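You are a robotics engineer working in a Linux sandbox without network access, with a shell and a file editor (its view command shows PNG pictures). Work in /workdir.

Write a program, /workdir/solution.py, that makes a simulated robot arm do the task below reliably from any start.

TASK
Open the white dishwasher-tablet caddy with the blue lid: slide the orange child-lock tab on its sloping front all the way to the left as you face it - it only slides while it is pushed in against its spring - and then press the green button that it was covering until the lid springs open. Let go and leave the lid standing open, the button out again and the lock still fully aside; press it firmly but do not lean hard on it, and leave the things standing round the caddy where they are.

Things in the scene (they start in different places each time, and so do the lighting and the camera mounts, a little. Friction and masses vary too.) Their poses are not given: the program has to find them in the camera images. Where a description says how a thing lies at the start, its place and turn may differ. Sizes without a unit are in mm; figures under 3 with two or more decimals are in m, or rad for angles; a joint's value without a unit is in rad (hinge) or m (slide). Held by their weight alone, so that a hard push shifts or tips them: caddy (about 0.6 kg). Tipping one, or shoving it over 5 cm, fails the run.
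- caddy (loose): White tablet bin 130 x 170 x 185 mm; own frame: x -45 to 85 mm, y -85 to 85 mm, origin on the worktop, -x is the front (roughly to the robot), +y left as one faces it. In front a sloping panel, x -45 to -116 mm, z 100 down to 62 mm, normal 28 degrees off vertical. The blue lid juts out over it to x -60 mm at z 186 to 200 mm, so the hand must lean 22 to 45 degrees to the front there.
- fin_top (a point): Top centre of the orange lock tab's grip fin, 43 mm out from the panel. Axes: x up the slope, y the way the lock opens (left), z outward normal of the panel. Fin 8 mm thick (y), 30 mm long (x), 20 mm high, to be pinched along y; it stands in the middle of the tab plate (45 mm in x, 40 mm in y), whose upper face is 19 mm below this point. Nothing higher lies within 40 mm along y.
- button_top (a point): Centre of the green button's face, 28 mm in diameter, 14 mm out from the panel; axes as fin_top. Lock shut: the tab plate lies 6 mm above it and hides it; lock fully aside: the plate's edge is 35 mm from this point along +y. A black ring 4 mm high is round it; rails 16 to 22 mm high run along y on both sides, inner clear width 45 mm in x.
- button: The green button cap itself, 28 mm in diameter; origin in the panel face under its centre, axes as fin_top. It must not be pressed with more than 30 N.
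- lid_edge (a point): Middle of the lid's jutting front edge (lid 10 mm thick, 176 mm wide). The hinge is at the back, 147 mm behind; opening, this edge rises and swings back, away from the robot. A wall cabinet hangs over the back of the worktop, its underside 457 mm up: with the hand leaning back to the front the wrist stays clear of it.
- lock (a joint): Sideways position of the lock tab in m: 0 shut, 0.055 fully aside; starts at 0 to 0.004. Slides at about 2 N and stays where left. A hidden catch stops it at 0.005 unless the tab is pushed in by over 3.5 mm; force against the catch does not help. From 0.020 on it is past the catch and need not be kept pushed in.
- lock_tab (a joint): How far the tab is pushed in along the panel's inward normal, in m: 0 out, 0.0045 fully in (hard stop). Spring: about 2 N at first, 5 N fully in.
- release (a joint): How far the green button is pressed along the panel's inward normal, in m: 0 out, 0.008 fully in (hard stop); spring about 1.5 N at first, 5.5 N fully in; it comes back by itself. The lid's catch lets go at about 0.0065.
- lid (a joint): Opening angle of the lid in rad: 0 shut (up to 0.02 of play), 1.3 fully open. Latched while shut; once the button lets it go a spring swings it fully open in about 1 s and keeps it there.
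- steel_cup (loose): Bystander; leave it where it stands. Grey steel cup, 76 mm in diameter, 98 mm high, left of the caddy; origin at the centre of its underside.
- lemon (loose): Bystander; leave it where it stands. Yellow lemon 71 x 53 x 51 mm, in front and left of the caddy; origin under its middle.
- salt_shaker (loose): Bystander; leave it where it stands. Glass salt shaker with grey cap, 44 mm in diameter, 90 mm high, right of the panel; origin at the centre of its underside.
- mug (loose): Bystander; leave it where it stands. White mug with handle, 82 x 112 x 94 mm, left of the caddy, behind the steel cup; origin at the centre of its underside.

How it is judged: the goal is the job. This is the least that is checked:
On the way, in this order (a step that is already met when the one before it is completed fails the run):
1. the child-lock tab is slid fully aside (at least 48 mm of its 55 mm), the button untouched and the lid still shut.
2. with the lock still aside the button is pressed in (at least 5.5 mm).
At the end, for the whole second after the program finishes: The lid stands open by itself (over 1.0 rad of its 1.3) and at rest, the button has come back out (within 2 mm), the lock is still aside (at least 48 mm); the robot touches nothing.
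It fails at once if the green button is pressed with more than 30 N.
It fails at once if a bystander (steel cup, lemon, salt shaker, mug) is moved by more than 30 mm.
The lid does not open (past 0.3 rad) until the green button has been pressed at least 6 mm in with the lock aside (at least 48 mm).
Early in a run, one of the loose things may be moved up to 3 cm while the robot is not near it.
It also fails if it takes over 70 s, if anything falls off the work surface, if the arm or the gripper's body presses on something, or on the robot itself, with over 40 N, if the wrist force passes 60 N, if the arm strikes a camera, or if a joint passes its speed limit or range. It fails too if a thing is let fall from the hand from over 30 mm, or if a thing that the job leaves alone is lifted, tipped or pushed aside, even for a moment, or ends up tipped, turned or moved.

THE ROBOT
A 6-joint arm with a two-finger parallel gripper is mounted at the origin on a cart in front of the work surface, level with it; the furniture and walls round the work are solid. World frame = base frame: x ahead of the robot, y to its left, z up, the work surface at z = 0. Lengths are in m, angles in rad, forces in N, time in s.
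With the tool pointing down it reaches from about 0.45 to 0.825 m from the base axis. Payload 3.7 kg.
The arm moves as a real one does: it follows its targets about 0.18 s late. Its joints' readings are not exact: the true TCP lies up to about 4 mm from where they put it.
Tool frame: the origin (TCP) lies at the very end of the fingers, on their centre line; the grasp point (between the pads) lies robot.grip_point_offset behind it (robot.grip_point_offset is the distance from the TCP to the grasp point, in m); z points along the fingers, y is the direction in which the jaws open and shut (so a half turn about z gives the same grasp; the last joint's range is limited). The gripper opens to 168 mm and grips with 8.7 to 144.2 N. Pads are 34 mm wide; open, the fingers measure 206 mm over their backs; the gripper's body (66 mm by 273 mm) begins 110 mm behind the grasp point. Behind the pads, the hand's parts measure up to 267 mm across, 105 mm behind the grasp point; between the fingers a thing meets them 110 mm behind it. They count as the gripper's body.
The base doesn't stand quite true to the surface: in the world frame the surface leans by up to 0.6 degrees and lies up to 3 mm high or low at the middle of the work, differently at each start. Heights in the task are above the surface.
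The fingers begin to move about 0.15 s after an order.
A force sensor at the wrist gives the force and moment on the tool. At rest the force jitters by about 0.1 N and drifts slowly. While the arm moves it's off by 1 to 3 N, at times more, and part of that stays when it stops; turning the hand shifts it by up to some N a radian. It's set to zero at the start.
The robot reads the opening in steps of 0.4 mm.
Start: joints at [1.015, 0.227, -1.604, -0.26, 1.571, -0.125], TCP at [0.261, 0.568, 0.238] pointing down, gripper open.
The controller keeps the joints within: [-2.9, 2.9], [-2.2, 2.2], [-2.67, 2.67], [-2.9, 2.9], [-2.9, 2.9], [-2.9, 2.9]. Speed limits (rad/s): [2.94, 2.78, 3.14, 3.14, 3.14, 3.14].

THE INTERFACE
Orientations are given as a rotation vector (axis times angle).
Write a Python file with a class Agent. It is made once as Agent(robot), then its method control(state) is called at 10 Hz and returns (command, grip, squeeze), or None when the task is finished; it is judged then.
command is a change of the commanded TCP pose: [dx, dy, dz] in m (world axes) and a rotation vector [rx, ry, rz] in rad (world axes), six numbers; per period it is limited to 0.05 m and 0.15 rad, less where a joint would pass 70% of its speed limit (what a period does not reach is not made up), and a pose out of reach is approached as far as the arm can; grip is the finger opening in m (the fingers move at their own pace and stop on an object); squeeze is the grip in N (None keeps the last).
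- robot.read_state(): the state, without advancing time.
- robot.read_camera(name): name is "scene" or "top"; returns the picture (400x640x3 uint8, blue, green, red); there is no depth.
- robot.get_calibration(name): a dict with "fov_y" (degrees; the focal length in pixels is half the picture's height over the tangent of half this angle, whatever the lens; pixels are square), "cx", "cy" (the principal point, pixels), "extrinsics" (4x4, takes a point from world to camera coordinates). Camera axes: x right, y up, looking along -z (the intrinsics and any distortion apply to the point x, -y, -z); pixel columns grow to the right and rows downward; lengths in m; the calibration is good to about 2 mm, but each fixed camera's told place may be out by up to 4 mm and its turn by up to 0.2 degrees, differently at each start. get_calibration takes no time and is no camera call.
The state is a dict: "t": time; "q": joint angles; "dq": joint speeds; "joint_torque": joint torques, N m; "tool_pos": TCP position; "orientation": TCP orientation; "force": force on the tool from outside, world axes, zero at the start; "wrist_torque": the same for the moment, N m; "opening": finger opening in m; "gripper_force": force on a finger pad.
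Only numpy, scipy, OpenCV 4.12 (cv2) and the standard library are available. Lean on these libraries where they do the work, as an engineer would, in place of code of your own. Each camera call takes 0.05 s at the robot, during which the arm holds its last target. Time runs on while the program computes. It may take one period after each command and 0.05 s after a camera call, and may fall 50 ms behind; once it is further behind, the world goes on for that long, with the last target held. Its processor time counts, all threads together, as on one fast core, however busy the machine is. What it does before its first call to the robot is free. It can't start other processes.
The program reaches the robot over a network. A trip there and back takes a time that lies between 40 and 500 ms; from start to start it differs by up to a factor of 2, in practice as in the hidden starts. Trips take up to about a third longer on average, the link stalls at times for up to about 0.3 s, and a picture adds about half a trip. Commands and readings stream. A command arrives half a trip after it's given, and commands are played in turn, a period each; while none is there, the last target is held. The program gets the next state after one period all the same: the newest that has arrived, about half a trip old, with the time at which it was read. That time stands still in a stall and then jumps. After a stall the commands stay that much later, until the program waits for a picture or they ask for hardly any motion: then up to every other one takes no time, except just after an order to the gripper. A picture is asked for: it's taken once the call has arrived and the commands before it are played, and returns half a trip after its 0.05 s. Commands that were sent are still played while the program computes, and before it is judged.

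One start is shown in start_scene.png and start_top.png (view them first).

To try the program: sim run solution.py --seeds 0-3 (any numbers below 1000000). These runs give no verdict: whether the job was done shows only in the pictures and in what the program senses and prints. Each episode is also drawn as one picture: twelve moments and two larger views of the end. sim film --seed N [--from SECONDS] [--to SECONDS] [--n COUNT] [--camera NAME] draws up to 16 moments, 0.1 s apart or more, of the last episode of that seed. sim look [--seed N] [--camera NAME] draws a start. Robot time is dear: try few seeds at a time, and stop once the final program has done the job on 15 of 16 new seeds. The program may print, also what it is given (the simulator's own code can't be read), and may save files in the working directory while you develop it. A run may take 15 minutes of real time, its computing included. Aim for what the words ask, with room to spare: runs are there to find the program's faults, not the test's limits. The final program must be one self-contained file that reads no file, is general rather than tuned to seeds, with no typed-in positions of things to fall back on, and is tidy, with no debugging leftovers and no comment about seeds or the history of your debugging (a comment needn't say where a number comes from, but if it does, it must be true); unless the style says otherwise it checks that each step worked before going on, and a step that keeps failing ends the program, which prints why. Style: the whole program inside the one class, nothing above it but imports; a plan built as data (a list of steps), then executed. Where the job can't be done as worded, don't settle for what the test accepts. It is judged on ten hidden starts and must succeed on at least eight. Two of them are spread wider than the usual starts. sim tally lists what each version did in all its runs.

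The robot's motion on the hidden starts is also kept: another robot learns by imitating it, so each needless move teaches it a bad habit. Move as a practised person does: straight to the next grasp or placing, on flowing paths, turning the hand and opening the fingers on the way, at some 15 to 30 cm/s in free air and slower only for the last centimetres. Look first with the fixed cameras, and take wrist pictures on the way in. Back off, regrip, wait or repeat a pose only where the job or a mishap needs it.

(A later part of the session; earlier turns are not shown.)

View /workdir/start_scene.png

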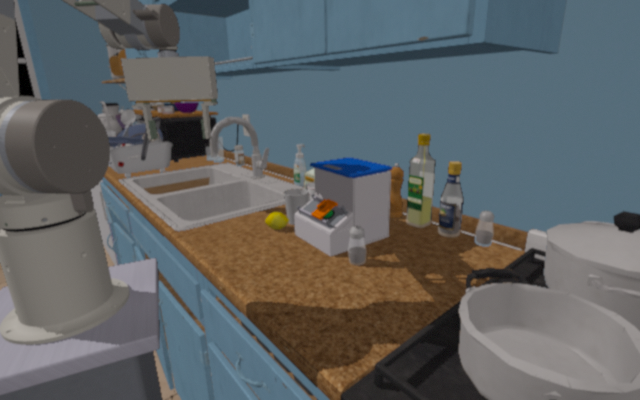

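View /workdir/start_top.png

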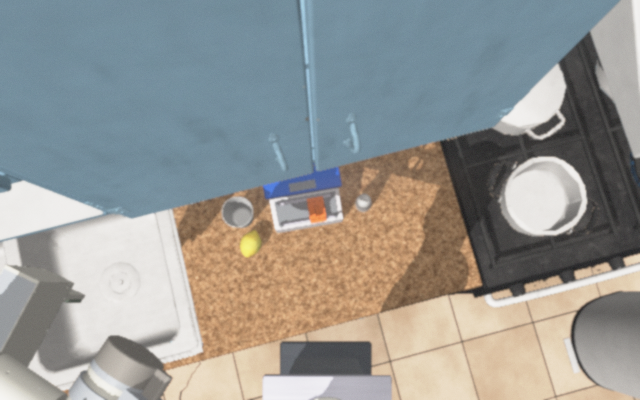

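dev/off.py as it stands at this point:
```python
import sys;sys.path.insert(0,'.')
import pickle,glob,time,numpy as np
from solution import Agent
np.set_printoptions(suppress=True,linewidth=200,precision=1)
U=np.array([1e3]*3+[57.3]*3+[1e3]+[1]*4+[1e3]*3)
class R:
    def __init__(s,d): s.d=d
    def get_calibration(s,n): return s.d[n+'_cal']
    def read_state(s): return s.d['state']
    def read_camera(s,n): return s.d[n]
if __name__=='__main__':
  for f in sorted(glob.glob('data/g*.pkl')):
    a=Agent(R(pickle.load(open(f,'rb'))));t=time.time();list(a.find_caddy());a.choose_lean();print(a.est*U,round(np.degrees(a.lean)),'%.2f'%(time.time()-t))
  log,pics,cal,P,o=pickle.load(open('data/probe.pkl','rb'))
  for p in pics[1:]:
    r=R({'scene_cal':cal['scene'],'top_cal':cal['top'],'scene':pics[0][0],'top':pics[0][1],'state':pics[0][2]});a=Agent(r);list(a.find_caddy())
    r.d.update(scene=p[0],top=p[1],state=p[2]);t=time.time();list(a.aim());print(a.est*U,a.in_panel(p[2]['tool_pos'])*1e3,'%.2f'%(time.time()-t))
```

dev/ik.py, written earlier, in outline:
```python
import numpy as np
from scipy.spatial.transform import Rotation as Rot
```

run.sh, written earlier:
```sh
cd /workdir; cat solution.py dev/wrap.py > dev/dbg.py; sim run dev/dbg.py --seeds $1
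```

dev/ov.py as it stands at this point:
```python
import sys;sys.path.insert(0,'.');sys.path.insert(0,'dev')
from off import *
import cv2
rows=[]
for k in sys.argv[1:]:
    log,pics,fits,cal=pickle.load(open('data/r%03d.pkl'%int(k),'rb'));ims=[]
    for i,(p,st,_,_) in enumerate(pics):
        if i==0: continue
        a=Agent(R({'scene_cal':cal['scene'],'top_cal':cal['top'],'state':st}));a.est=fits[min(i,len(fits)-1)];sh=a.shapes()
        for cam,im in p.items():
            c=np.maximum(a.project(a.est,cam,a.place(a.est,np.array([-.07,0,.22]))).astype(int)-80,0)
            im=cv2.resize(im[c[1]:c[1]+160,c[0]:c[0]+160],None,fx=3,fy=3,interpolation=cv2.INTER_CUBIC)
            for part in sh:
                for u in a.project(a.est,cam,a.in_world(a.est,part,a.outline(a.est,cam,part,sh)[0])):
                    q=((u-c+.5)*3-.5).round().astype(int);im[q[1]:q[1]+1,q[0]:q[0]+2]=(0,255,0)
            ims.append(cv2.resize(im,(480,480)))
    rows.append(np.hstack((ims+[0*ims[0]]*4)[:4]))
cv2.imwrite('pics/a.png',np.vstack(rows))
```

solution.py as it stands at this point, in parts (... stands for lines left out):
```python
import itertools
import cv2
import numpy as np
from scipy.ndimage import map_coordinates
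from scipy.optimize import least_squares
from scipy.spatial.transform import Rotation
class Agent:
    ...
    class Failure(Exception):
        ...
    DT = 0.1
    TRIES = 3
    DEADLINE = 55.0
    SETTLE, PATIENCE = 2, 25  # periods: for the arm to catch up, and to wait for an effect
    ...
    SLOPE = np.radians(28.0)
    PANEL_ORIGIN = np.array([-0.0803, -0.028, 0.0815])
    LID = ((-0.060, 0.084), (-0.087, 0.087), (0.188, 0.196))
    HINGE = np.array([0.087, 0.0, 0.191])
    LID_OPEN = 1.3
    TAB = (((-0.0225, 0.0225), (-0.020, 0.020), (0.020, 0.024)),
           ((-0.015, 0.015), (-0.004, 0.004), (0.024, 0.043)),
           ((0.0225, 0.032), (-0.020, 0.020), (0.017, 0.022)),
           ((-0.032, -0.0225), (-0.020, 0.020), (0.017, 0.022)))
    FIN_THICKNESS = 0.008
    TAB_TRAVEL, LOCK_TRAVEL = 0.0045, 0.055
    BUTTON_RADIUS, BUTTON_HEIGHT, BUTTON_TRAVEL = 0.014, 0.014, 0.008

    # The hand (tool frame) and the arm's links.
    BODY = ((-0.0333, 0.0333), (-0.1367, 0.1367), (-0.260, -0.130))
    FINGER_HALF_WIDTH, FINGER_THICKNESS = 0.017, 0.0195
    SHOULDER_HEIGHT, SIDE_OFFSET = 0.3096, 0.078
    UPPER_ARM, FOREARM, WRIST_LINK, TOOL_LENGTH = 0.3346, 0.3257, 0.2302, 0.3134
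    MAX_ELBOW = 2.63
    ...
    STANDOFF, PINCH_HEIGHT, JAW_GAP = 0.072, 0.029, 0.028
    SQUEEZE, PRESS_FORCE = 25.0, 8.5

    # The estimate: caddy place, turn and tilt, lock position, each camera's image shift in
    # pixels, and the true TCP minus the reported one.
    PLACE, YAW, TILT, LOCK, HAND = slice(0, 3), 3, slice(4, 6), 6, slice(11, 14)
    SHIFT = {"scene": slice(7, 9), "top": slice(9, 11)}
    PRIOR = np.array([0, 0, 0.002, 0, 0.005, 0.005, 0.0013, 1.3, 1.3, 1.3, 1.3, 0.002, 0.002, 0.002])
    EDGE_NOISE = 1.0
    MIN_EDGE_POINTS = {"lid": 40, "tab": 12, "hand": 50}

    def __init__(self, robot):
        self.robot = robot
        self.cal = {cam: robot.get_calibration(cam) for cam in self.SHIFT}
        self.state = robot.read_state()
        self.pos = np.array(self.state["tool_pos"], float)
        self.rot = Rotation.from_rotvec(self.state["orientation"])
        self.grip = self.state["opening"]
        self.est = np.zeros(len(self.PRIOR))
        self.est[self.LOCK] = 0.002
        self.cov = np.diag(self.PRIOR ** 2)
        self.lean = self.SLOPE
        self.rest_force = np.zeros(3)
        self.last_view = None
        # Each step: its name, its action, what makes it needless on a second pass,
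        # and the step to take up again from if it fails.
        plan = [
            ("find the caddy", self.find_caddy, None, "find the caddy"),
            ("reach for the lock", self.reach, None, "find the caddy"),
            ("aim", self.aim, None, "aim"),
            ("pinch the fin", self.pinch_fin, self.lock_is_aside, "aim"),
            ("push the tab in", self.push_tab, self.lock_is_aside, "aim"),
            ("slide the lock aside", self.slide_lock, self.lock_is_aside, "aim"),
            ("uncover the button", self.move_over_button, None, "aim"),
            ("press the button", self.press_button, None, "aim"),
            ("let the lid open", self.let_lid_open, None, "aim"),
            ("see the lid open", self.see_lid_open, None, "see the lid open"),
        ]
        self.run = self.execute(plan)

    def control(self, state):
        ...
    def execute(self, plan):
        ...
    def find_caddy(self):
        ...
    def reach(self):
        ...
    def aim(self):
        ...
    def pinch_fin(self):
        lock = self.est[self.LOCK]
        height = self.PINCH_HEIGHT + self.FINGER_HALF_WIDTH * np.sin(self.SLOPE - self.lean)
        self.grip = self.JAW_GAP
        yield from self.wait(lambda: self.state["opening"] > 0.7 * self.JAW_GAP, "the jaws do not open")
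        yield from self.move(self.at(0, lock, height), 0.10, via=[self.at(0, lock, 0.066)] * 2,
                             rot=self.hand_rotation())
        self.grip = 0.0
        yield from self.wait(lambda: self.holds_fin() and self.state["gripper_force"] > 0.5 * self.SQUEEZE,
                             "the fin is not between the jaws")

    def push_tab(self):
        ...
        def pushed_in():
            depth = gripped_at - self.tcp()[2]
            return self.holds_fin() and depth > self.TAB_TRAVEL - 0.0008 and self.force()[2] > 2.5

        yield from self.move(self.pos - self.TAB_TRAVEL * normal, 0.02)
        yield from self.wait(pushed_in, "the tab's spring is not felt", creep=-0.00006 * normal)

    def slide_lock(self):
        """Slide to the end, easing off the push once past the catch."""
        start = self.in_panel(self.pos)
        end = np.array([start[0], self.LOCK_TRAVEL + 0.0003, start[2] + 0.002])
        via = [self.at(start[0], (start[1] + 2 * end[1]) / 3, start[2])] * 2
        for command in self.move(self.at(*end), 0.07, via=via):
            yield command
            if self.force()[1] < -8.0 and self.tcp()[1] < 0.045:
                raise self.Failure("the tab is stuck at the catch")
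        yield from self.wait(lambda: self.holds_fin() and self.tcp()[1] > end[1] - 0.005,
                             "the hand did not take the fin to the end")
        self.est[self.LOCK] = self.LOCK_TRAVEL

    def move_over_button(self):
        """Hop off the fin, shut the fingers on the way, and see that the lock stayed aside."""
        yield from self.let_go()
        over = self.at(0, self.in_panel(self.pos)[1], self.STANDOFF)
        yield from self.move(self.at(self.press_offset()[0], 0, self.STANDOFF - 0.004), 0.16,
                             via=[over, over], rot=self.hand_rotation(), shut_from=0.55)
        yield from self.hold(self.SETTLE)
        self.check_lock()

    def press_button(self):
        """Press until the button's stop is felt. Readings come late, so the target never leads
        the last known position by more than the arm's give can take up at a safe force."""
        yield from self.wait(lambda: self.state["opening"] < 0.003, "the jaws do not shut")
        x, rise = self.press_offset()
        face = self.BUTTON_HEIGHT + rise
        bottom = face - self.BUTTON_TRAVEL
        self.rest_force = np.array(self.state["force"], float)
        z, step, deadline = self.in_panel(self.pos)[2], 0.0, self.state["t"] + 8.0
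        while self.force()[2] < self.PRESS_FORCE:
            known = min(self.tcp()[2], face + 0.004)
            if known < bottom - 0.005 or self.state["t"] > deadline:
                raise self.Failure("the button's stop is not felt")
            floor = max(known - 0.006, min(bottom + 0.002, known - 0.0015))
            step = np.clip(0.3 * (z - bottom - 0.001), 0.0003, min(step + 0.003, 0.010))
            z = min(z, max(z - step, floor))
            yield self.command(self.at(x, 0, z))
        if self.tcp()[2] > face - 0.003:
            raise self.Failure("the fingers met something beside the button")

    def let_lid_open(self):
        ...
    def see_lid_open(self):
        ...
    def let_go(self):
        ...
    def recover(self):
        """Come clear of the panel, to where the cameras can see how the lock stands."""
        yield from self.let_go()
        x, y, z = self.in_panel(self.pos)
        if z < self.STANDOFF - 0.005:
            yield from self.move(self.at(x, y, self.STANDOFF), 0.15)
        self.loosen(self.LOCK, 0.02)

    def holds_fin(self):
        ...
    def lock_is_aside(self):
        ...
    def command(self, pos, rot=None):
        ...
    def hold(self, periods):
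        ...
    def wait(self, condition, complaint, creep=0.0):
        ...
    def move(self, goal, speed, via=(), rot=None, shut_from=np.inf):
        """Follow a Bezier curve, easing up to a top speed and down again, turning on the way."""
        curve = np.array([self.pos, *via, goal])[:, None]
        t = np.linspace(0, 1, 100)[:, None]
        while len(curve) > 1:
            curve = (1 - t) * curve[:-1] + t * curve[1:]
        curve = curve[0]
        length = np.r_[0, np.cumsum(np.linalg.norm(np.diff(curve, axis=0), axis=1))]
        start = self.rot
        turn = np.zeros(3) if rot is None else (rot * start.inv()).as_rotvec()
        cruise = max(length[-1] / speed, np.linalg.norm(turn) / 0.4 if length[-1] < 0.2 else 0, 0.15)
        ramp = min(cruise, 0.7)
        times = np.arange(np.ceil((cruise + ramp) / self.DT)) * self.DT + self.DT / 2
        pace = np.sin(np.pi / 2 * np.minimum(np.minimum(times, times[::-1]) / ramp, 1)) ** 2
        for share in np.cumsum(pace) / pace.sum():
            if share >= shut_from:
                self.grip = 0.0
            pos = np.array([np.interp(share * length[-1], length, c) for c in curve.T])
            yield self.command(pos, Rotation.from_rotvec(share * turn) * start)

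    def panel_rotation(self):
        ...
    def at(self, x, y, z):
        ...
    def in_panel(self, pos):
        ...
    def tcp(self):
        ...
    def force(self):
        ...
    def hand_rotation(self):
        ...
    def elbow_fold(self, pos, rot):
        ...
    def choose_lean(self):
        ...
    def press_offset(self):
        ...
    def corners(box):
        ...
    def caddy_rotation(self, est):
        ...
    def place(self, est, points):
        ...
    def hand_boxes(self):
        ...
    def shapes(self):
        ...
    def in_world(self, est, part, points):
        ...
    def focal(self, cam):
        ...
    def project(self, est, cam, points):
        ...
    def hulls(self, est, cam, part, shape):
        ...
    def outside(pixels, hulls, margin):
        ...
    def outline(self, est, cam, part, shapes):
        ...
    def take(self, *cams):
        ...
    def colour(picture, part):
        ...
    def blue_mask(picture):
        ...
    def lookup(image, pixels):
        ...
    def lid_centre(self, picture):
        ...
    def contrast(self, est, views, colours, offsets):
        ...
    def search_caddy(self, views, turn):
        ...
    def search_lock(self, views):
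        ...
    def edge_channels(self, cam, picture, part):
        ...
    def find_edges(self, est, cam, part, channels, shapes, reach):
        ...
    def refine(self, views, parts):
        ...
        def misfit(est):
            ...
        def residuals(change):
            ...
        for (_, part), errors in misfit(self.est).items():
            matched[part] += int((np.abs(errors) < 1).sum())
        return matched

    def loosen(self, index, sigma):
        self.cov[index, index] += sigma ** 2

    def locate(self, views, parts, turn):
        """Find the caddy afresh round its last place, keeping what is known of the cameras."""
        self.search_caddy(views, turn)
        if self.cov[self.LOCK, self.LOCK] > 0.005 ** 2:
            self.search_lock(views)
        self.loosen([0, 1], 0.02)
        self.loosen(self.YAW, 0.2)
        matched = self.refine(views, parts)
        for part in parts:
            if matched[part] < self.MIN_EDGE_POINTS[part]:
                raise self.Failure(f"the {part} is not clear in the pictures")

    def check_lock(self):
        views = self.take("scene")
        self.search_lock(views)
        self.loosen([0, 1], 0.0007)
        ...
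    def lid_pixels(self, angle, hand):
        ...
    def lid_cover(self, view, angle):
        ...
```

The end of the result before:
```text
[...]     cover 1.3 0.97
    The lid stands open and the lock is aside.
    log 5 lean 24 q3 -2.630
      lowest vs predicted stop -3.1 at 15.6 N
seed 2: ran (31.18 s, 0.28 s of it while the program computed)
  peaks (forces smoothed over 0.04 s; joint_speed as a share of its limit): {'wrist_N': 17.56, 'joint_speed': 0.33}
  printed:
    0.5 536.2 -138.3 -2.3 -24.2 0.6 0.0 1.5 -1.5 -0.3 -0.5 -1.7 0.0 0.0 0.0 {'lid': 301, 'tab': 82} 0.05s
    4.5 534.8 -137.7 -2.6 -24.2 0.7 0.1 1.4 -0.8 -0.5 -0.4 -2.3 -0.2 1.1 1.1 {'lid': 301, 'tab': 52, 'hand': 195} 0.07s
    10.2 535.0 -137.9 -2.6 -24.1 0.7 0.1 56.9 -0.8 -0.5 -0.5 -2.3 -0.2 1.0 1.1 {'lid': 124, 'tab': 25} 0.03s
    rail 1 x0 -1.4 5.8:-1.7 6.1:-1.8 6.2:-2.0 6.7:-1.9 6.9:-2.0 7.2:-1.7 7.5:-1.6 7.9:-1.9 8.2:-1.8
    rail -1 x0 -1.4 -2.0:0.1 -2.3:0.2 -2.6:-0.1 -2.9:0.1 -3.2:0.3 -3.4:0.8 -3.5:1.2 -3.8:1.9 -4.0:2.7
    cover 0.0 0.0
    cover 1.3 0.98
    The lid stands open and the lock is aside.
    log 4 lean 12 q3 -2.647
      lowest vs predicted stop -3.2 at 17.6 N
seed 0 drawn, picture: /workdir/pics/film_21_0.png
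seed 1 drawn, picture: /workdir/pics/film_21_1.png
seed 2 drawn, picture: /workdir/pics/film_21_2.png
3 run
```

```bash
cd /workdir; python3 - <<'E'
import pickle,numpy as np
for k in(6,5,4):
    log=pickle.load(open('data/r%03d.pkl'%k,'rb'))[0]
    L=[l for l in log if l[0].startswith('press') and l[3][1]<-.036 and l[3][2]<.0155]
    print(k,' '.join('%.1f:%.1f'%(l[3][0]*1e3,l[4][0]) for l in L))
    for tag in('push','slide'):
        L=[l for l in log if l[0].startswith(tag)];print(tag,' '.join('%.1f/%.1f:%.1f'%(l[2][2]*1e3,l[3][2]*1e3,l[4][2]) for l in L))
E
```

```text
6 -0.2:1.8 -0.2:1.8 -0.2:1.7 -0.2:2.1 -0.2:2.0 -0.2:1.8 -0.2:1.7 -0.1:1.7 -0.1:1.8 -0.1:1.7 -0.1:1.7 -0.1:1.7 -0.1:1.8 -0.1:1.8 0.0:1.4 0.4:2.4 0.5:2.5 0.6:2.0 0.7:1.8 1.2:2.0 1.6:1.8 1.9:1.7 2.1:1.9 2.5:1.3 2.9:1.8 3.2:1.8 3.4:1.5 3.7:1.8 3.9:2.0 4.3:1.9 4.6:2.0 4.9:1.8 5.2:1.5 5.5:1.6 5.8:1.4 6.0:1.2 6.3:1.1 6.7:1.5 6.9:1.3 7.2:0.4 7.3:0.6 7.5:0.2 7.8:0.8 8.1:0.5 8.7:0.6 9.0:0.4 9.4:0.3 9.6:0.2 10.0:0.6 10.3:0.5 10.6:0.7 10.8:0.6 10.9:0.4 10.9:0.6 10.9:0.5 11.0:0.9 11.0:1.8 9.8:1.8 8.6:1.9 7.5:2.3 6.3:2.3 5.1:1.6 4.3:2.2 3.3:2.1 2.3:2.3 1.6:2.3 0.9:1.9 0.4:1.8 0.1:1.6 -0.0:1.9 -0.1:1.8 -0.1:2.1 -0.1:2.0 -0.1:2.1 -0.1:1.9 -0.2:2.0 -0.4:1.8 -0.7:2.1 -1.0:2.2 -1.3:2.0 -1.6:2.0 -1.7:1.8 -1.7:1.8 -2.5:2.7 -2.5:3.0 -2.7:3.3 -2.8:3.8 -3.0:4.6 -3.1:5.6 -3.3:6.7 -3.5:7.1 -3.7:7.2 -3.7:7.4 -3.7:7.4 -3.7:8.3 -3.7:6.1 -3.6:3.9 -3.4:1.8 -2.3:2.0 -1.1:1.5 -0.8:1.6 -0.8:1.6 -0.4:2.1 -0.3:2.0 -0.2:1.9 -0.2:2.1 -0.2:1.9 -0.1:1.7 0.4:1.9 0.3:1.7 -0.2:1.5
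push 28.8/29.5:1.9 27.6/29.4:2.5 25.9/29.2:2.3 24.7/29.1:2.5 24.5/29.0:2.3 24.4/28.4:3.1 24.4/27.2:3.6 24.3/25.9:4.3
slide 24.3/24.9:14.1 24.3/24.8:13.7 24.3/24.7:13.4 24.3/24.7:13.6 24.3/24.7:13.8 24.3/24.7:13.1 24.4/24.7:9.2 24.5/24.6:9.4 24.7/24.6:8.8 25.2/24.6:8.7 25.7/24.6:7.8 26.0/24.6:8.3 26.2/24.6:5.3 26.3/24.8:5.9 26.3/25.0:5.2 26.3/25.2:4.7
5 -0.7:-1.0 -0.7:-0.8 -0.7:-0.4 -0.7:-0.8 -0.7:-0.7 -0.7:-0.9 -0.6:-0.7 -0.6:-0.8 -0.6:-0.6 -0.6:-0.5 -0.6:-0.7 -0.7:-0.8 -0.7:-0.7 -0.5:-0.7 -0.2:-0.8 0.1:-0.5 0.4:-0.7 0.6:-1.2 0.8:-1.1 1.1:-0.9 1.3:-0.9 1.6:-0.9 1.9:-0.9 2.2:-1.1 2.5:-1.2 2.8:-1.3 3.2:-1.2 3.5:-1.0 3.8:-1.1 4.1:-1.4 4.4:-1.5 4.7:-1.3 5.0:-1.3 5.3:-1.8 5.6:-1.6 5.9:-1.3 6.2:-1.6 6.2:-2.5 6.5:-2.6 6.8:-2.5 7.1:-2.5 7.5:-2.7 7.9:-2.4 8.3:-2.6 8.6:-2.4 8.9:-2.4 9.3:-2.7 9.6:-2.4 9.8:-2.3 10.1:-2.3 10.4:-2.1 10.4:-2.2 10.4:-2.0 10.4:-2.2 10.3:-1.0 9.6:-0.9 8.5:-0.8 7.6:-0.9 6.6:-0.8 5.7:-0.7 4.7:-1.0 3.7:-0.7 2.7:-0.7 1.7:-1.2 0.9:-1.2 0.3:-0.9 -0.1:-0.7 -0.4:-0.6 -0.6:-0.9 -0.6:-1.0 -0.6:-0.9 -0.6:-1.0 -0.6:-0.9 -0.6:-0.9 -0.8:-0.9 -1.0:-0.9 -1.3:-1.1 -1.6:-0.8 -1.9:-0.7 -2.2:-1.0 -2.5:-0.9 -2.7:-1.0 -3.0:-1.0 -3.1:-0.0 -3.3:0.7 -3.4:1.5 -3.6:2.6 -3.8:3.5 -3.9:4.0 -3.9:4.0 -3.9:4.2 -3.9:3.4 -3.8:1.0 -3.7:-1.3 -2.7:-0.9 -1.8:-0.6 -1.4:-0.9 -1.2:-0.9 -1.1:-0.8 -0.9:-1.0 -0.8:-0.9 -0.8:-0.7 -0.8:-0.6 -0.8:-0.6 -0.4:-1.2 -0.1:-0.5
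push 30.0/30.5:2.1 28.8/30.4:2.2 27.1/30.2:2.5 25.9/30.0:2.8 25.7/29.5:3.1 25.6/28.5:3.8 25.6/27.0:4.2
slide 25.6/25.8:13.9 25.6/25.7:13.7 25.6/25.6:13.6 25.6/25.6:13.0 25.6/25.6:11.2 25.6/25.6:10.6 25.6/25.6:12.9 25.7/25.6:11.9 26.0/25.7:12.7 26.4/25.7:12.8 26.9/25.7:12.1 27.3/25.7:11.3 27.5/25.9:8.4 27.6/26.0:5.7 27.6/26.4:4.4
4 -2.0:-0.5 -2.0:-0.6 -1.9:-0.4 -1.8:-0.6 -1.8:-0.3 -1.8:-0.3 -1.8:-0.5 -1.8:-0.2 -1.8:-0.5 -1.9:-0.5 -1.7:-0.3 -1.2:-0.8 -0.9:-0.4 -0.8:-0.3 -0.6:-0.6 -0.4:-0.8 -0.1:-0.8 0.1:-0.8 0.4:-0.9 0.7:-0.8 0.9:-0.5 1.2:-0.6 1.5:-0.6 1.8:-0.5 2.1:-0.8 2.4:-0.6 2.7:-0.8 3.1:-0.9 3.5:-0.4 3.7:-0.4 4.0:-0.8 4.1:-1.6 4.4:-2.2 4.8:-2.1 5.0:-1.9 5.0:-1.9 5.8:-1.9 6.1:-2.1 6.2:-2.2 6.7:-2.2 6.9:-2.2 7.2:-2.0 7.5:-1.9 7.9:-2.1 8.2:-2.1 8.5:-1.9 8.8:-1.9 9.1:-1.9 9.2:-1.7 9.2:-1.7 9.2:-1.9 9.2:-1.7 8.8:-0.3 8.1:-0.0 6.7:-0.4 5.7:-0.7 5.3:-0.8 5.3:-0.8 2.9:-0.5 2.4:-0.5 1.9:-0.5 1.0:-0.4 0.2:-0.8 -0.5:-0.4 -1.0:-0.4 -1.3:-0.7 -1.7:-0.4 -1.8:-0.5 -1.8:-0.7 -1.8:-0.6 -1.8:-0.6 -1.9:-0.8 -2.0:-0.6 -2.3:-0.5 -2.6:-0.8 -2.9:-0.6 -3.2:-0.4 -3.4:0.1 -3.5:0.5 -3.8:1.2 -4.0:2.0 -4.2:2.8 -4.4:3.7 -4.6:4.8 -4.6:4.9 -4.6:4.7 -4.6:4.9 -4.5:2.9 -4.3:0.6 -3.8:-0.2 -2.9:-0.4 -2.5:-0.4 -2.3:-0.4 -2.2:-0.6 -2.2:-0.4 -2.1:-0.5 -2.1:-0.6 -2.2:-0.5 -2.1:-0.3 -1.6:-0.4
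push 33.5/33.9:2.1 32.3/33.8:2.1 30.6/33.6:2.1 29.4/33.6:2.3 29.2/33.5:2.2 29.1/32.7:3.1 29.1/31.3:3.4
slide 29.1/30.1:4.8 29.1/29.2:17.5 29.1/29.1:15.9 29.1/29.0:15.7 29.1/29.0:16.2 29.1/29.0:15.2 29.1/29.0:14.2 29.2/28.9:14.2 29.5/28.9:13.0 29.9/28.9:13.5 30.4/28.9:12.5 30.8/29.0:7.9 31.0/29.1:6.4 31.1/29.4:5.1 31.1/29.8:4.3 31.1/30.2:4.5
```

```bash
cd /workdir; python3 - <<'E'
s=open('solution.py').read()
a=s.index("    def slide_lock");b=s.index("    def move_over_button")
s=s[:a]+'''    def slide_lock(self):
        """Keep pushing all the way: that also holds the light caddy down on the worktop."""
        x, _, z = self.in_panel(self.pos)
        for command in self.move(self.at(x, self.LOCK_TRAVEL + 0.0005, z), 0.07):
            yield command
            if self.force()[1] < -8.0 and self.tcp()[1] < self.LOCK_TRAVEL - 0.010:
                raise self.Failure("the tab is stuck at the catch")
        yield from self.wait(lambda: self.holds_fin() and self.tcp()[1] > self.LOCK_TRAVEL - 0.005,
                             "the hand did not take the fin to the end")
        self.est[self.LOCK] = self.LOCK_TRAVEL

'''+s[b:]
open('solution.py','w').write(s)
E
sh dev/run.sh 20-25 | grep -v drawn
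```

```text
seed 20: ran (15.62 s, 0.27 s of it while the program computed)
  peaks (forces smoothed over 0.04 s; joint_speed as a share of its limit): {'wrist_N': 17.16, 'joint_speed': 0.33}
  printed:
    0.4 621.9 -74.6 1.9 11.8 -0.5 0.1 2.0 -0.0 -1.0 1.1 0.7 0.0 0.0 0.0 {'lid': 221, 'tab': 83} 0.06s
    4.6 619.9 -72.8 0.7 12.3 -0.5 0.1 1.9 0.5 -1.4 2.0 -0.0 -0.4 0.3 1.9 {'lid': 174, 'tab': 58, 'hand': 221} 0.08s
    10.2 620.3 -72.7 0.8 12.6 -0.5 0.2 53.6 0.5 -1.4 2.0 0.0 -0.4 0.3 1.9 {'lid': 76, 'tab': 18} 0.03s
    cover 0.0 0.0
    cover 1.3 1.0
    The lid stands open and the lock is aside.
    log 7 lean 24 q3 -2.597
      pinch n 15 Fmin [ 0.3 -1.2 -1.1] Fmax [ 2.2 -0.1  1.9] end [-0.2  2.3 30. ]
      push n 7 Fmin [ 1.2 -1.4  2.1] Fmax [4.7 0.2 4.2] end [-0.2  2.2 26.8]
      slide n 15 Fmin [ 1.5 -2.9  5. ] Fmax [ 5.8  0.6 17.6] end [ 0.6 46.3 24.9]
      press n 26 Fmin [ 0.2 -2.  -0.7] Fmax [3.1 0.5 8.2] end [-0.4  0.2  6.4]
      let n 11 Fmin [ 0.5 -1.9 -1.2] Fmax [ 4.6  0.9 16.8] end [ 1.1 -0.6 63.2]
      lowest vs predicted stop -1.2 at 16.8 N
seed 21: ran (16.36 s, 0.28 s of it while the program computed)
  peaks (forces smoothed over 0.04 s; joint_speed as a share of its limit): {'wrist_N': 15.41, 'joint_speed': 0.34}
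  printed:
    0.4 670.6 -62.1 2.3 6.1 -0.1 0.6 1.8 -0.1 -1.6 0.5 0.7 0.0 0.0 0.0 {'lid': 194, 'tab': 81} 0.06s
    4.8 666.2 -64.5 1.4 6.3 -0.2 0.8 1.7 0.7 -2.3 -0.3 -1.0 1.0 3.4 2.7 {'lid': 151, 'tab': 46, 'hand': 194} 0.07s
    10.7 666.3 -64.3 1.5 6.6 -0.3 0.8 56.1 0.7 -2.3 -0.3 -1.0 1.1 3.4 2.7 {'lid': 75, 'tab': 14} 0.03s
    cover 0.0 0.0
    cover 1.3 1.0
    The lid stands open and the lock is aside.
    log 8 lean 28 q3 -2.507
      pinch n 16 Fmin [-0.5 -1.2 -1.3] Fmax [1.9 0.7 1.7] end [ 0.3  1.9 29.4]
      push n 7 Fmin [ 0.7 -1.9  1.9] Fmax [ 4.5 -0.7  3.5] end [ 0.3  1.9 26.6]
      slide n 16 Fmin [ 0.5 -3.1  4.6] Fmax [ 6.4  0.1 15.4] end [ 1.  49.2 24.3]
      press n 29 Fmin [-0.8 -1.5 -1.3] Fmax [3.7 1.  7.9] end [0.5 0.1 5.9]
      let n 11 Fmin [-0.6 -2.7 -0.6] Fmax [ 5.   0.4 15.3] end [ 2.  -0.3 63.1]
      lowest vs predicted stop -0.7 at 15.3 N
seed 22: ran (17.33 s, 0.28 s of it while the program computed)
  peaks (forces smoothed over 0.04 s; joint_speed as a share of its limit): {'wrist_N': 15.09, 'joint_speed': 0.32}
  printed:
    0.5 578.4 -140.3 -0.3 -1.2 0.3 0.4 2.1 0.4 1.1 0.3 0.2 0.0 0.0 0.0 {'lid': 288, 'tab': 76} 0.06s
    5.0 575.8 -138.0 -1.0 -1.2 0.3 0.5 2.0 1.4 0.9 1.2 -0.8 -2.5 1.3 1.9 {'lid': 257, 'tab': 52, 'hand': 158} 0.07s
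    11.0 576.7 -138.2 -1.0 -1.0 0.4 0.5 58.5 1.5 0.8 1.3 -0.7 -2.5 1.4 1.9 {'lid': 101, 'tab': 24} 0.03s
    cover 0.0 0.0
    cover 1.3 0.78
    The lid stands open and the lock is aside.
    log 10 lean 18 q3 -2.602
      pinch n 16 Fmin [-0.7  0.1 -0.5] Fmax [0.8 1.1 1.3] end [ 0.5  2.1 32.4]
      push n 8 Fmin [ 0.6 -0.8  1.8] Fmax [3.1 0.7 3.4] end [ 0.4  2.1 29.9]
      slide n 16 Fmin [ 0.9 -1.8  5. ] Fmax [ 4.4  1.6 14.9] end [ 1. 50. 27.]
      press n 35 Fmin [-1.2 -1.1 -0.3] Fmax [3.1 0.9 6.3] end [-0.2 -0.2  7.3]
      let n 11 Fmin [-0.4 -0.4 -0.8] Fmax [ 4.6  1.8 14.8] end [ 1.4 -0.6 62.6]
      lowest vs predicted stop -2.1 at 14.8 N
seed 23: ran (15.82 s, 0.27 s of it while the program computed)
  peaks (forces smoothed over 0.04 s; joint_speed as a share of its limit): {'wrist_N': 17.83, 'joint_speed': 0.31}
  printed:
    0.4 555.8 85.3 0.8 -1.4 0.1 0.1 0.8 -0.3 -1.1 0.6 -0.3 0.0 0.0 0.0 {'lid': 216, 'tab': 71} 0.05s
    3.9 553.5 85.5 1.2 -1.4 0.1 0.2 0.6 0.2 -1.1 0.6 -1.2 -0.6 0.6 1.2 {'lid': 214, 'tab': 39, 'hand': 169} 0.07s
    9.6 553.8 85.2 1.2 -1.3 0.1 0.2 57.8 0.2 -1.1 0.5 -1.2 -0.6 0.4 1.1 {'lid': 99, 'tab': 18} 0.02s
    cover 0.0 0.0
    cover 1.3 1.0
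    The lid stands open and the lock is aside.
    log 9 lean 12 q3 -2.609
      pinch n 13 Fmin [-1.4 -2.2 -0.3] Fmax [ 0.1 -0.8  1.6] end [-0.2  0.7 33.9]
      push n 7 Fmin [-1.  -1.9  1.7] Fmax [ 1.6 -1.2  5.3] end [ 0.   0.6 30.8]
      slide n 17 Fmin [ 0.5 -3.8  4.7] Fmax [ 3.  -2.  17.2] end [ 0.6 48.6 28.8]
      press n 34 Fmin [-2.1 -3.2 -0.7] Fmax [ 2.5 -0.3  6.2] end [-1.3  0.1  8.7]
      let n 11 Fmin [-0.5 -3.9 -0.3] Fmax [ 6.3 -0.5 18.4] end [-0.7  0.7 50.6]
      lowest vs predicted stop -2.8 at 18.4 N
seed 24: ran (16.81 s, 0.26 s of it while the program computed)
  peaks (forces smoothed over 0.04 s; joint_speed as a share of its limit): {'wrist_N': 17.67, 'joint_speed': 0.37}
  printed:
    0.5 603.4 29.0 -1.9 3.1 0.4 0.2 3.0 0.8 0.5 -0.8 0.8 0.0 0.0 0.0 {'lid': 205, 'tab': 79} 0.05s
    4.6 602.8 27.7 -1.4 3.2 0.5 0.3 2.9 0.6 0.6 -1.4 0.7 -1.6 3.5 -0.6 {'lid': 198, 'tab': 47, 'hand': 162} 0.06s
    10.4 603.3 27.9 -1.4 3.5 0.5 0.3 55.3 0.5 0.6 -1.4 0.8 -1.5 3.6 -0.6 {'lid': 99, 'tab': 20} 0.03s
    cover 0.0 0.0
    cover 1.3 1.0
    The lid stands open and the lock is aside.
    log 11 lean 20 q3 -2.626
      pinch n 15 Fmin [-0.5 -0.2 -1.2] Fmax [0.4 1.2 0.9] end [ 0.4  3.  31.9]
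      push n 7 Fmin [-0.6 -0.2  1.7] Fmax [4.1 0.5 3.7] end [ 0.4  3.  29.3]
      slide n 16 Fmin [ 0.4 -2.   4.2] Fmax [ 5.3  1.1 18.1] end [ 1.2 49.3 26.9]
      press n 36 Fmin [-1.  -0.8 -0.8] Fmax [3.5 1.3 7. ] end [-0.1  0.   6.3]
      let n 11 Fmin [-1.1 -1.4 -1.9] Fmax [ 6.2  1.4 16.8] end [ 1.1  0.  58.2]
      lowest vs predicted stop -2.5 at 16.8 N
seed 25: ran (16.96 s, 0.25 s of it while the program computed)
  peaks (forces smoothed over 0.04 s; joint_speed as a share of its limit): {'wrist_N': 15.39, 'joint_speed': 0.35}
  printed:
    0.4 581.3 -109.5 -2.4 -9.2 0.2 0.6 1.5 0.3 -0.0 0.2 0.9 0.0 0.0 0.0 {'lid': 266, 'tab': 83} 0.05s
    4.6 579.2 -107.3 -2.0 -9.2 0.3 0.7 1.4 1.4 0.2 1.0 0.2 -1.2 1.6 -3.3 {'lid': 264, 'tab': 49, 'hand': 189} 0.07s
    10.3 579.6 -107.9 -2.0 -9.0 0.3 0.8 59.0 1.4 0.2 0.8 0.1 -1.3 1.3 -3.3 {'lid': 119, 'tab': 23} 0.03s
    cover 0.0 0.0
    cover 1.3 1.0
    The lid stands open and the lock is aside.
    log 12 lean 18 q3 -2.613
      pinch n 13 Fmin [-1.  -0.5 -0.7] Fmax [0.5 1.  1.9] end [-0.   1.8 32.1]
      push n 7 Fmin [-1.2 -0.2 -0.2] Fmax [2.2 1.5 4.2] end [ 0.2  1.7 28.8]
      slide n 16 Fmin [ 0.  -2.3  4.7] Fmax [ 2.7  1.  14. ] end [ 0.9 45.7 27.2]
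      press n 39 Fmin [-0.9 -0.9 -0.7] Fmax [3.9 0.4 6. ] end [-0.7  0.1  4.8]
      let n 11 Fmin [-0.2 -1.6 -1. ] Fmax [ 4.9  1.4 16.1] end [ 1.5 -0.1 65.1]
      lowest vs predicted stop -4.5 at 16.1 N
6 run
```

```bash
cd /workdir; sed -i 's/np.array(\[-.07,0,.22\])/np.array([-.09,0,.25])/; s/-80,0)/-100,0)/; s/+160/+200/g; s/fx=3,fy=3/fx=4,fy=4/; s/\*3-.5/*4-.5/; s/(480,480)/(640,640)/; s/\[:4\]/[:3]/; s/im\[q\[1\]:q\[1\]+1,q\[0\]:q\[0\]+2\]=(0,255,0)/cv2.circle(im,tuple(q.tolist()),1,(0,255,0),-1)/' dev/ov.py; python3 dev/ov.py 12 11
```

View /workdir/pics/a.png

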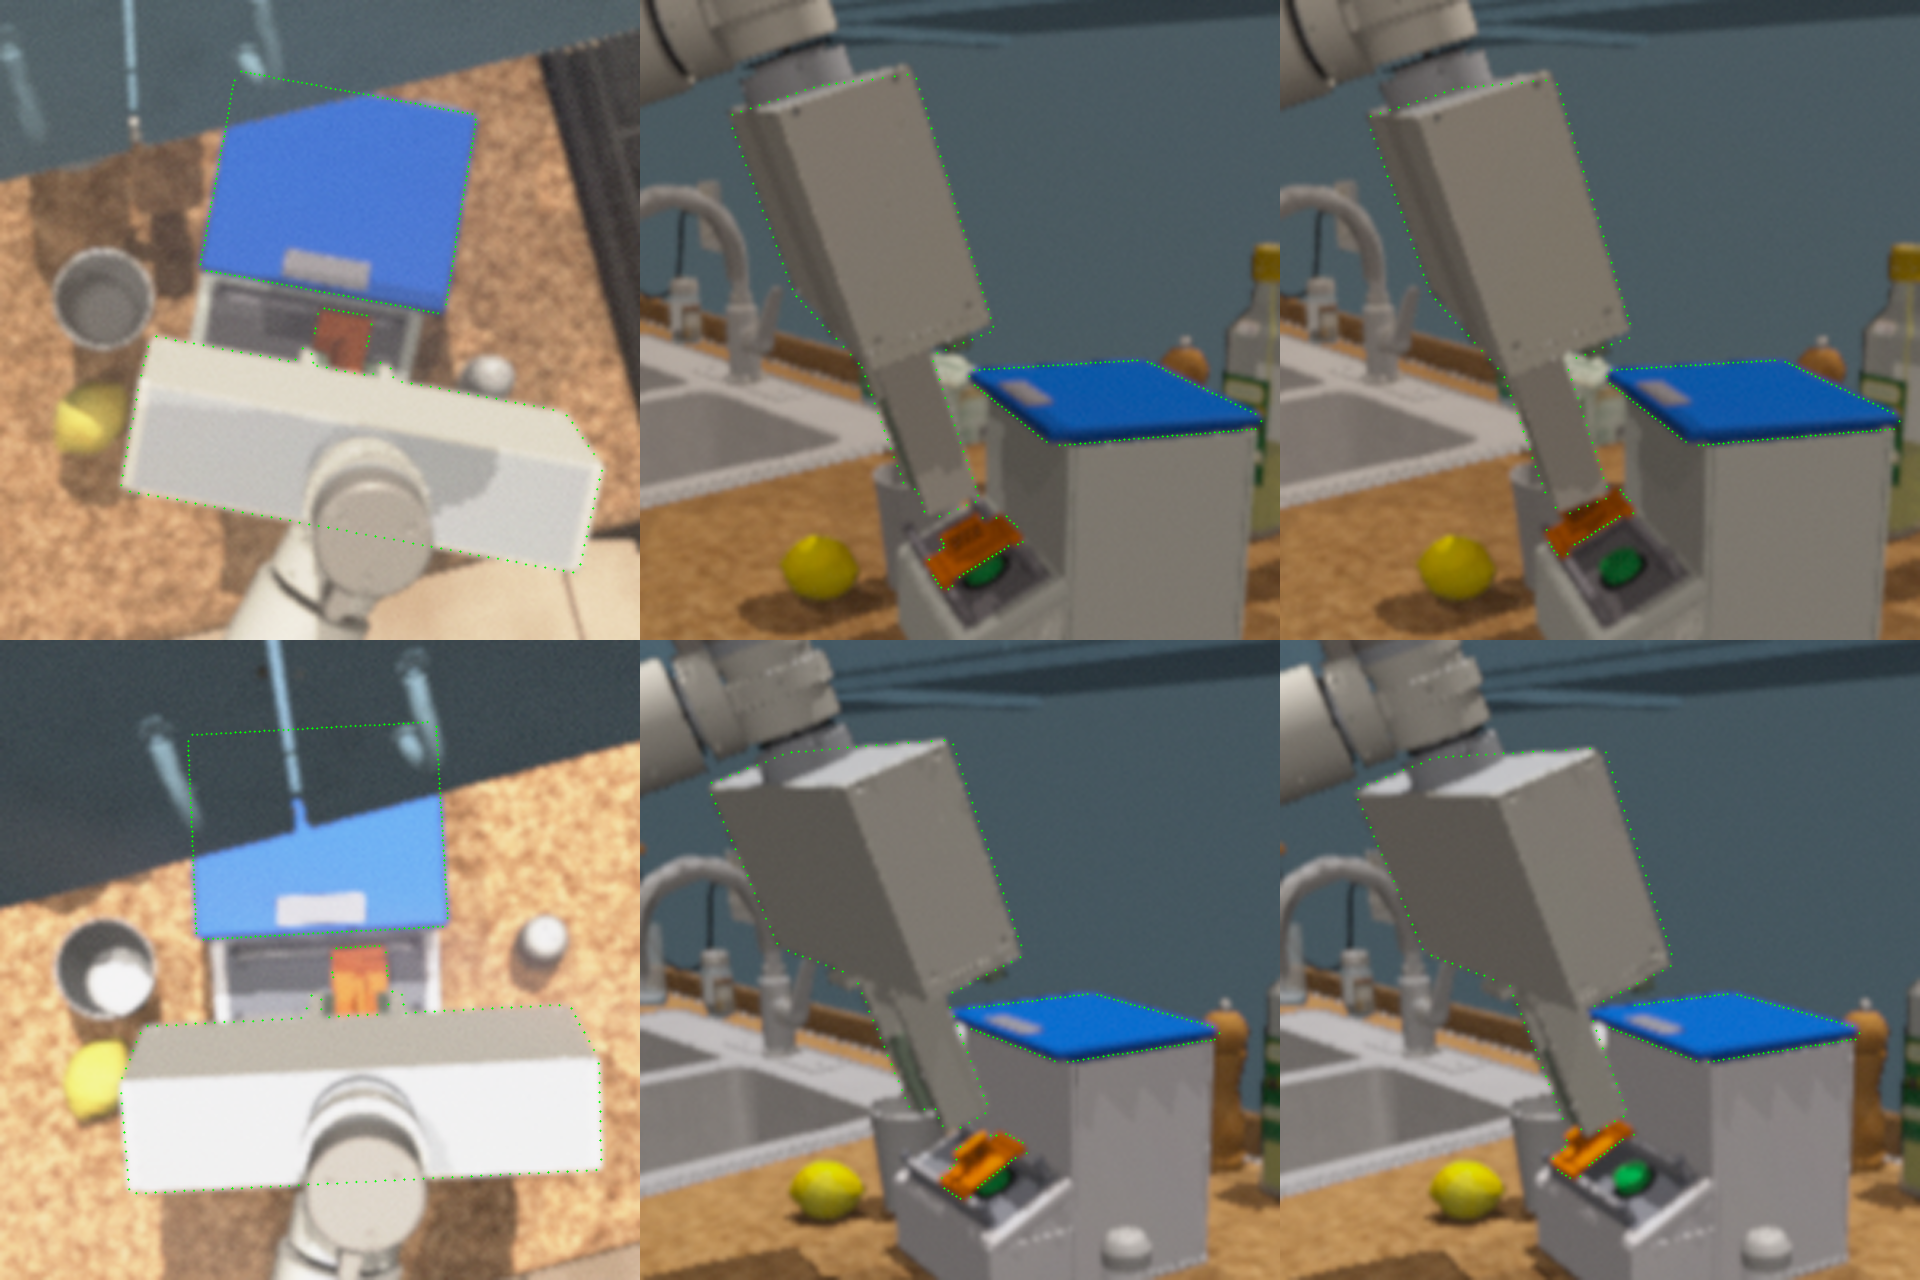

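```bash
cd /workdir; cat > dev/rep.py <<'E'
import sys;sys.path.insert(0,'.');sys.path.insert(0,'dev')
from off import *
class Face(Agent):
    def outline(s,est,cam,part,shapes):
        p,n=super().outline(est,cam,part,shapes)
        if part!='hand': return p,n
        top=shapes['hand'][:8][[0,2,4,6,0,2,4,6]];ax=shapes['hand'][1]-shapes['hand'][0];ax/=np.linalg.norm(ax)
        keep=(p-top[0])@ax>1e-4
        p2,n2=super().outline(est,cam,part,{'hand':top})
        eye=np.linalg.inv(s.cal[cam]['extrinsics'])[:3,3];out=p2-top.mean(0)
        if s.near and cam=='scene':
            k=n2[:,1]>0;p2,n2=p2[k],n2[k]
        return np.vstack([p[keep],p2]),np.vstack([n[keep],n2])
def ev(C,**kw):
    E=[]
    for k in(0,1,2,3,7,8,9,10,11,12):
        log,pics,fits,cal=pickle.load(open('data/r%03d.pkl'%k,'rb'))
        r=R({'scene_cal':cal['scene'],'top_cal':cal['top'],'state':pics[0][1],**pics[0][0]});a=C(r);a.__dict__.update(kw);list(a.find_caddy())
        r.d.update(state=pics[1][1],**pics[1][0]);list(a.aim())
        L=[l for l in log if l[0][:3] in('pre','let')];l=max(L,key=lambda l:l[4][2]) if k else min(L,key=lambda l:l[3][2])
        q=a.in_panel(l[1]['tool_pos'])*1e3;E.append([np.degrees(l[6]),q[0]-l[7][0]*1e3,q[1],q[2]-6-(0.7 if k==0 else 0),*a.est[11:]*1e3])
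    E=np.array(E);E=E[np.argsort(E[:,0],kind='stable')];t=np.tan(np.radians(28-E[:,0]));c=np.polyfit(t,E[:,3],1)
    print(E.T,c,'resid %.2f'%(E[:,3]-np.polyval(c,t)).std())
ev(Agent);ev(Face,near=False);ev(Face,near=True)
E
OMP_NUM_THREADS=1 python3 dev/rep.py
```

```text
[[12.  12.  12.  18.  18.  20.  24.  24.  28.  28. ]
 [ 1.   1.7  1.6  2.2  1.7  2.   0.9  1.2  2.2  1.7]
 [ 0.1 -0.  -0.3 -1.2 -0.8 -0.6 -0.4 -0.6 -1.1 -0.5]
 [ 1.2  1.3  1.5  0.2 -1.9 -0.7 -1.4 -0.3 -0.  -0.6]
 [-0.4 -0.3 -0.8 -2.7 -1.4 -1.8  0.6 -0.4  0.5  0.8]
 [ 1.9  1.1  0.5  1.2  1.5  3.4  2.7  0.3  1.2  3.2]
 [ 0.9  1.2  1.3  2.1 -2.9 -0.4  1.4  1.9  1.6  2.9]] [ 6.4 -1. ] resid 0.83
[[12.  12.  12.  18.  18.  20.  24.  24.  28.  28. ]
 [ 1.6  1.8  1.9  2.5  2.7  2.2  1.2  1.6  2.5  2.3]
 [ 0.3 -0.  -0.2 -0.5 -0.1 -0.5 -0.4 -0.1 -0.7 -0. ]
 [ 1.3  1.2  2.  -0.4  1.7 -1.2 -1.7 -0.6 -0.4 -0.3]
 [-0.  -0.1 -0.6 -1.8 -2.2 -0.8  1.2 -0.1  0.8  0.9]
 [ 1.8  0.6  0.2  1.7  1.2  3.5  2.9  0.6  1.4  3.2]
 [ 1.1  1.2  1.8  1.6 -0.6 -0.9  1.1  1.9  2.   3.7]] [ 8.2 -1.1] resid 0.84
[[12.  12.  12.  18.  18.  20.  24.  24.  28.  28. ]
 [ 1.7  1.9  2.2  2.4  2.8  2.1  1.1  1.4  2.4  2.2]
 [ 0.4  0.  -0.2 -0.6 -0.1 -0.5 -0.4 -0.2 -0.8 -0.1]
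 [ 1.6  1.3  2.5 -0.7  2.  -1.3 -1.8 -0.8 -0.7 -0.6]
 [-0.1 -0.1 -0.7 -1.9 -2.3 -0.8  1.3  0.   0.7  1.1]
 [ 1.7  0.5 -0.1  2.   1.1  3.6  3.1  1.1  2.1  3.7]
 [ 1.2  1.3  2.3  1.6 -0.4 -1.   1.   1.8  2.   3.4]] [10.2 -1.4] resid 0.95
```

```bash
cd /workdir; python3 - <<'E'
s=open('solution.py').read()
s=s.replace('''            if known < bottom - 0.005 or self.state["t"] > deadline:
                raise self.Failure("the button's stop is not felt")
''','''            if known < face - 2 * self.BUTTON_TRAVEL or self.state["t"] > deadline:
                raise self.Failure("the button's stop is not felt")
            if self.force()[2] < 1.0:  # not on the spring yet: nearly all the travel is still to come
                bottom = min(bottom, known - self.BUTTON_TRAVEL + 0.001)
''')
a=s.index("    def locate(");b=s.index("        matched = self.refine(views, parts)")
s=s[:a]+'''    def locate(self, views, parts, turn):
        """Find the caddy afresh; the last estimate only says where to search."""
        self.search_caddy(views, turn)
        fresh = np.zeros(len(self.PRIOR))
        fresh[[0, 1, self.YAW]] = self.est[[0, 1, self.YAW]]
        fresh[self.LOCK] = self.LOCK_START
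        self.est, self.cov = fresh, np.diag(self.PRIOR ** 2)
        if self.tab_touched:
            self.search_lock(views)
            self.loosen(self.LOCK, 0.005)
'''+s[b:]
s=s.replace("PRIOR = np.array([0, 0, 0.002, 0, 0.005, 0.005, 0.0013, 1.3, 1.3, 1.3, 1.3, 0.002, 0.002, 0.002])","PRIOR = np.array([0.02, 0.02, 0.002, 0.2, 0.005, 0.005, 0.0013] + [1.3] * 4 + [0.002] * 3)")
s=s.replace("self.est[self.LOCK] = 0.002","self.est[self.LOCK] = self.LOCK_START").replace("TAB_TRAVEL, LOCK_TRAVEL = 0.0045, 0.055","TAB_TRAVEL, LOCK_START, LOCK_TRAVEL = 0.0045, 0.002, 0.055")
s=s.replace("        self.loosen(self.LOCK, 0.02)\n","").replace("        self.last_view = None\n","        self.tab_touched = False\n        self.last_view = None\n").replace("        self.grip = 0.0\n        yield from self.wait(lambda: self.holds_fin() and self.state","        self.grip, self.tab_touched = 0.0, True\n        yield from self.wait(lambda: self.holds_fin() and self.state")
open('solution.py','w').write(s)
E
cat > dev/stress.py <<'E'
import sys;sys.path.insert(0,'.');sys.path.insert(0,'dev')
from off import *
import cv2
rng=np.random.default_rng(0)
def one(k,mod=None,move=False):
    log,pics,fits,cal=pickle.load(open('data/r%03d.pkl'%k,'rb'))
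    f=(lambda p:p) if mod is None else (lambda p:mod(p,fits[0],cal))
    r=R({'scene_cal':cal['scene'],'top_cal':cal['top'],'state':pics[0][1],**f(pics[0][0])});a=Agent(r);list(a.find_caddy())
    if move: t=rng.uniform(0,6.3);a.est[:2]+=.032*np.array([np.cos(t),np.sin(t)]);a.est[3]+=rng.uniform(-.2,.2)
    r.d.update(state=pics[1][1],**f(pics[1][0]));list(a.aim())
    L=[l for l in log if l[0][:3] in('pre','let')];l=max(L,key=lambda l:l[4][2]) if k else min(L,key=lambda l:l[3][2])
    out=np.r_[a.in_panel(l[1]['tool_pos'])*1e3-[l[7][0]*1e3,0,6],a.est[6]*1e3]
    a.est[6]=.055;r.d.update(state=pics[2][1],**f(pics[2][0]));a.check_lock()
    return np.r_[out,a.est[6]*1e3]
def hide(d):
    def m(p,e,cal):
        p={k:v.copy() for k,v in p.items()}
        if 'top' in p:
            a=Agent(R({'scene_cal':cal['scene'],'top_cal':cal['top'],'state':dict(tool_pos=np.zeros(3),orientation=np.zeros(3),opening=0)}))
            u=a.project(e,'top',a.place(e,np.array([d,0,.196])));yy,xx=np.mgrid[:400,:640];p['top'][yy<u[1]-(xx-u[0])*.25]=(105,92,75)
        return p
    return m
gain=lambda g:lambda p,e,cal:{k:(v*np.array(g)).clip(0,255).astype(np.uint8) for k,v in p.items()}
K=(0,1,2,3,7,8,9,10,11,12);base=np.array([one(k) for k in K]);print(base.T)
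for n,kw in dict(move=dict(move=True),hide=dict(mod=hide(-.066)),dark=dict(mod=gain([.6]*3)),bright=dict(mod=gain([1.25]*3)),warm=dict(mod=gain([.8,1,1.15])),cold=dict(mod=gain([1.15,1,.8]))).items():
    E=[]
    for k,b in zip(K,base):
        try:E.append(one(k,**kw)-b)
        except Agent.Failure as e: print(n,k,e)
    print(n,np.abs(E).max(0))
# path clearances
from scipy.spatial.transform import Rotation as Rot
from ik import ik
d=pickle.load(open('data/g000.pkl','rb'));res=[];c,s=np.cos(.245),np.sin(.245)
for i in range(250):
    a=Agent(R(d));dd,ll=rng.uniform(.47,.68),rng.uniform(-.36,.03);a.est[:4]=dd*c-ll*s,dd*s+ll*c,0,np.radians(rng.uniform(-35,60))
    try:a.choose_lean()
    except Agent.Failure: print('unreach',a.est[:4]*[1e3,1e3,1,57.3]);continue
    T=[(a.pos,a.rot) for _ in a.reach()];t=rng.uniform(0,6.3);a.est[:2]+=.03*np.array([np.cos(t),np.sin(t)]);n=len(T)
    try:a.choose_lean()
    except Agent.Failure: print('unreach2',a.est[:4]*[1e3,1e3,1,57.3]);continue
    T+=[(a.pos,a.rot) for _ in a.move(a.at(0,.002,.033),.1,via=[a.at(0,.002,.066)]*2,rot=a.hand_rotation())]
    fing=a.corners(([-.017,0,.017],[-.034,0,.034],np.linspace(-.12,0,25)));body=a.corners(([-.033,.033],np.linspace(-.137,.137,15),[-.26,-.12]))
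    cl=[];cab=[];lo=np.array([-.06,-.088,.185]);hi=np.array([.087,.088,.2])
    for p,r in T:
        W=r.apply(np.vstack([fing,body]))+p;Lc=a.caddy_rotation(a.est).inv().apply(W-a.est[:3]);cl.append(np.linalg.norm(np.maximum(np.maximum(lo-Lc,Lc-hi),0),axis=1).min())
        W=np.vstack([W,r.apply([[0,0,-.3134],[0,0,-.37]])+p+[.055*c,.055*s,.02]]);W=W[W[:,2]>.44];cab.append(.563-(W[:,0]*c+W[:,1]*s).max() if len(W) else 1)
    Q=np.array([ik(p,r) for p,r in T])
    res.append([np.degrees(a.lean),-Q[:n,2].min()*100,-Q[n:,2].min()*100,min(cl)*1e3,min(cab)*1e3,np.abs(np.diff(Q[:,:4],axis=0)).max()*10,np.abs(Q[:,3]).max()])
res=np.array(res);print(res.min(0),res.max(0),np.percentile(res,[5,95],axis=0),sep='\n')
E
OMP_NUM_THREADS=1 python3 dev/stress.py
```

```text
[[ 1.1  2.1  1.6  0.5  1.2  0.   1.6  2.1  1.8  2.5]
 [-0.  -1.   0.1 -0.9 -1.3 -2.3 -0.2 -1.4 -0.5 -0.5]
 [ 1.7  0.6  1.3 -1.4 -0.1 -3.8  1.6  0.3 -0.9  0.9]
 [ 2.6  1.8  1.7  2.8  1.6  2.1  1.   2.1  2.6  1.7]
 [55.2 57.8 57.2 52.6 52.1 56.9 57.6 57.4 54.7 59.1]]
move [0.1 0.1 0.3 0.  0.1]
hide [2.8 4.  2.8 0.8 0.6]
dark 8 the tab is not clear in the pictures
dark [0.3 0.2 0.7 0.1 0.4]
bright [0.5 0.7 1.  0.7 1.1]
warm [0.8 0.8 1.1 0.6 0.6]
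cold [0.5 0.4 1.2 0.7 0.6]
unreach2 [439.9  90.2   0.   12.1]
[  0.  217.2 165.9   0.  -76.5   0.7   0.5]
[ 28.  262.5 265.6  49.5  44.6   1.6   2. ]
[[  4.  225.9 190.2   4.5 -10.    0.8   0.7]
 [ 28.  261.3 262.9  49.5  44.6   1.4   1.9]]
```

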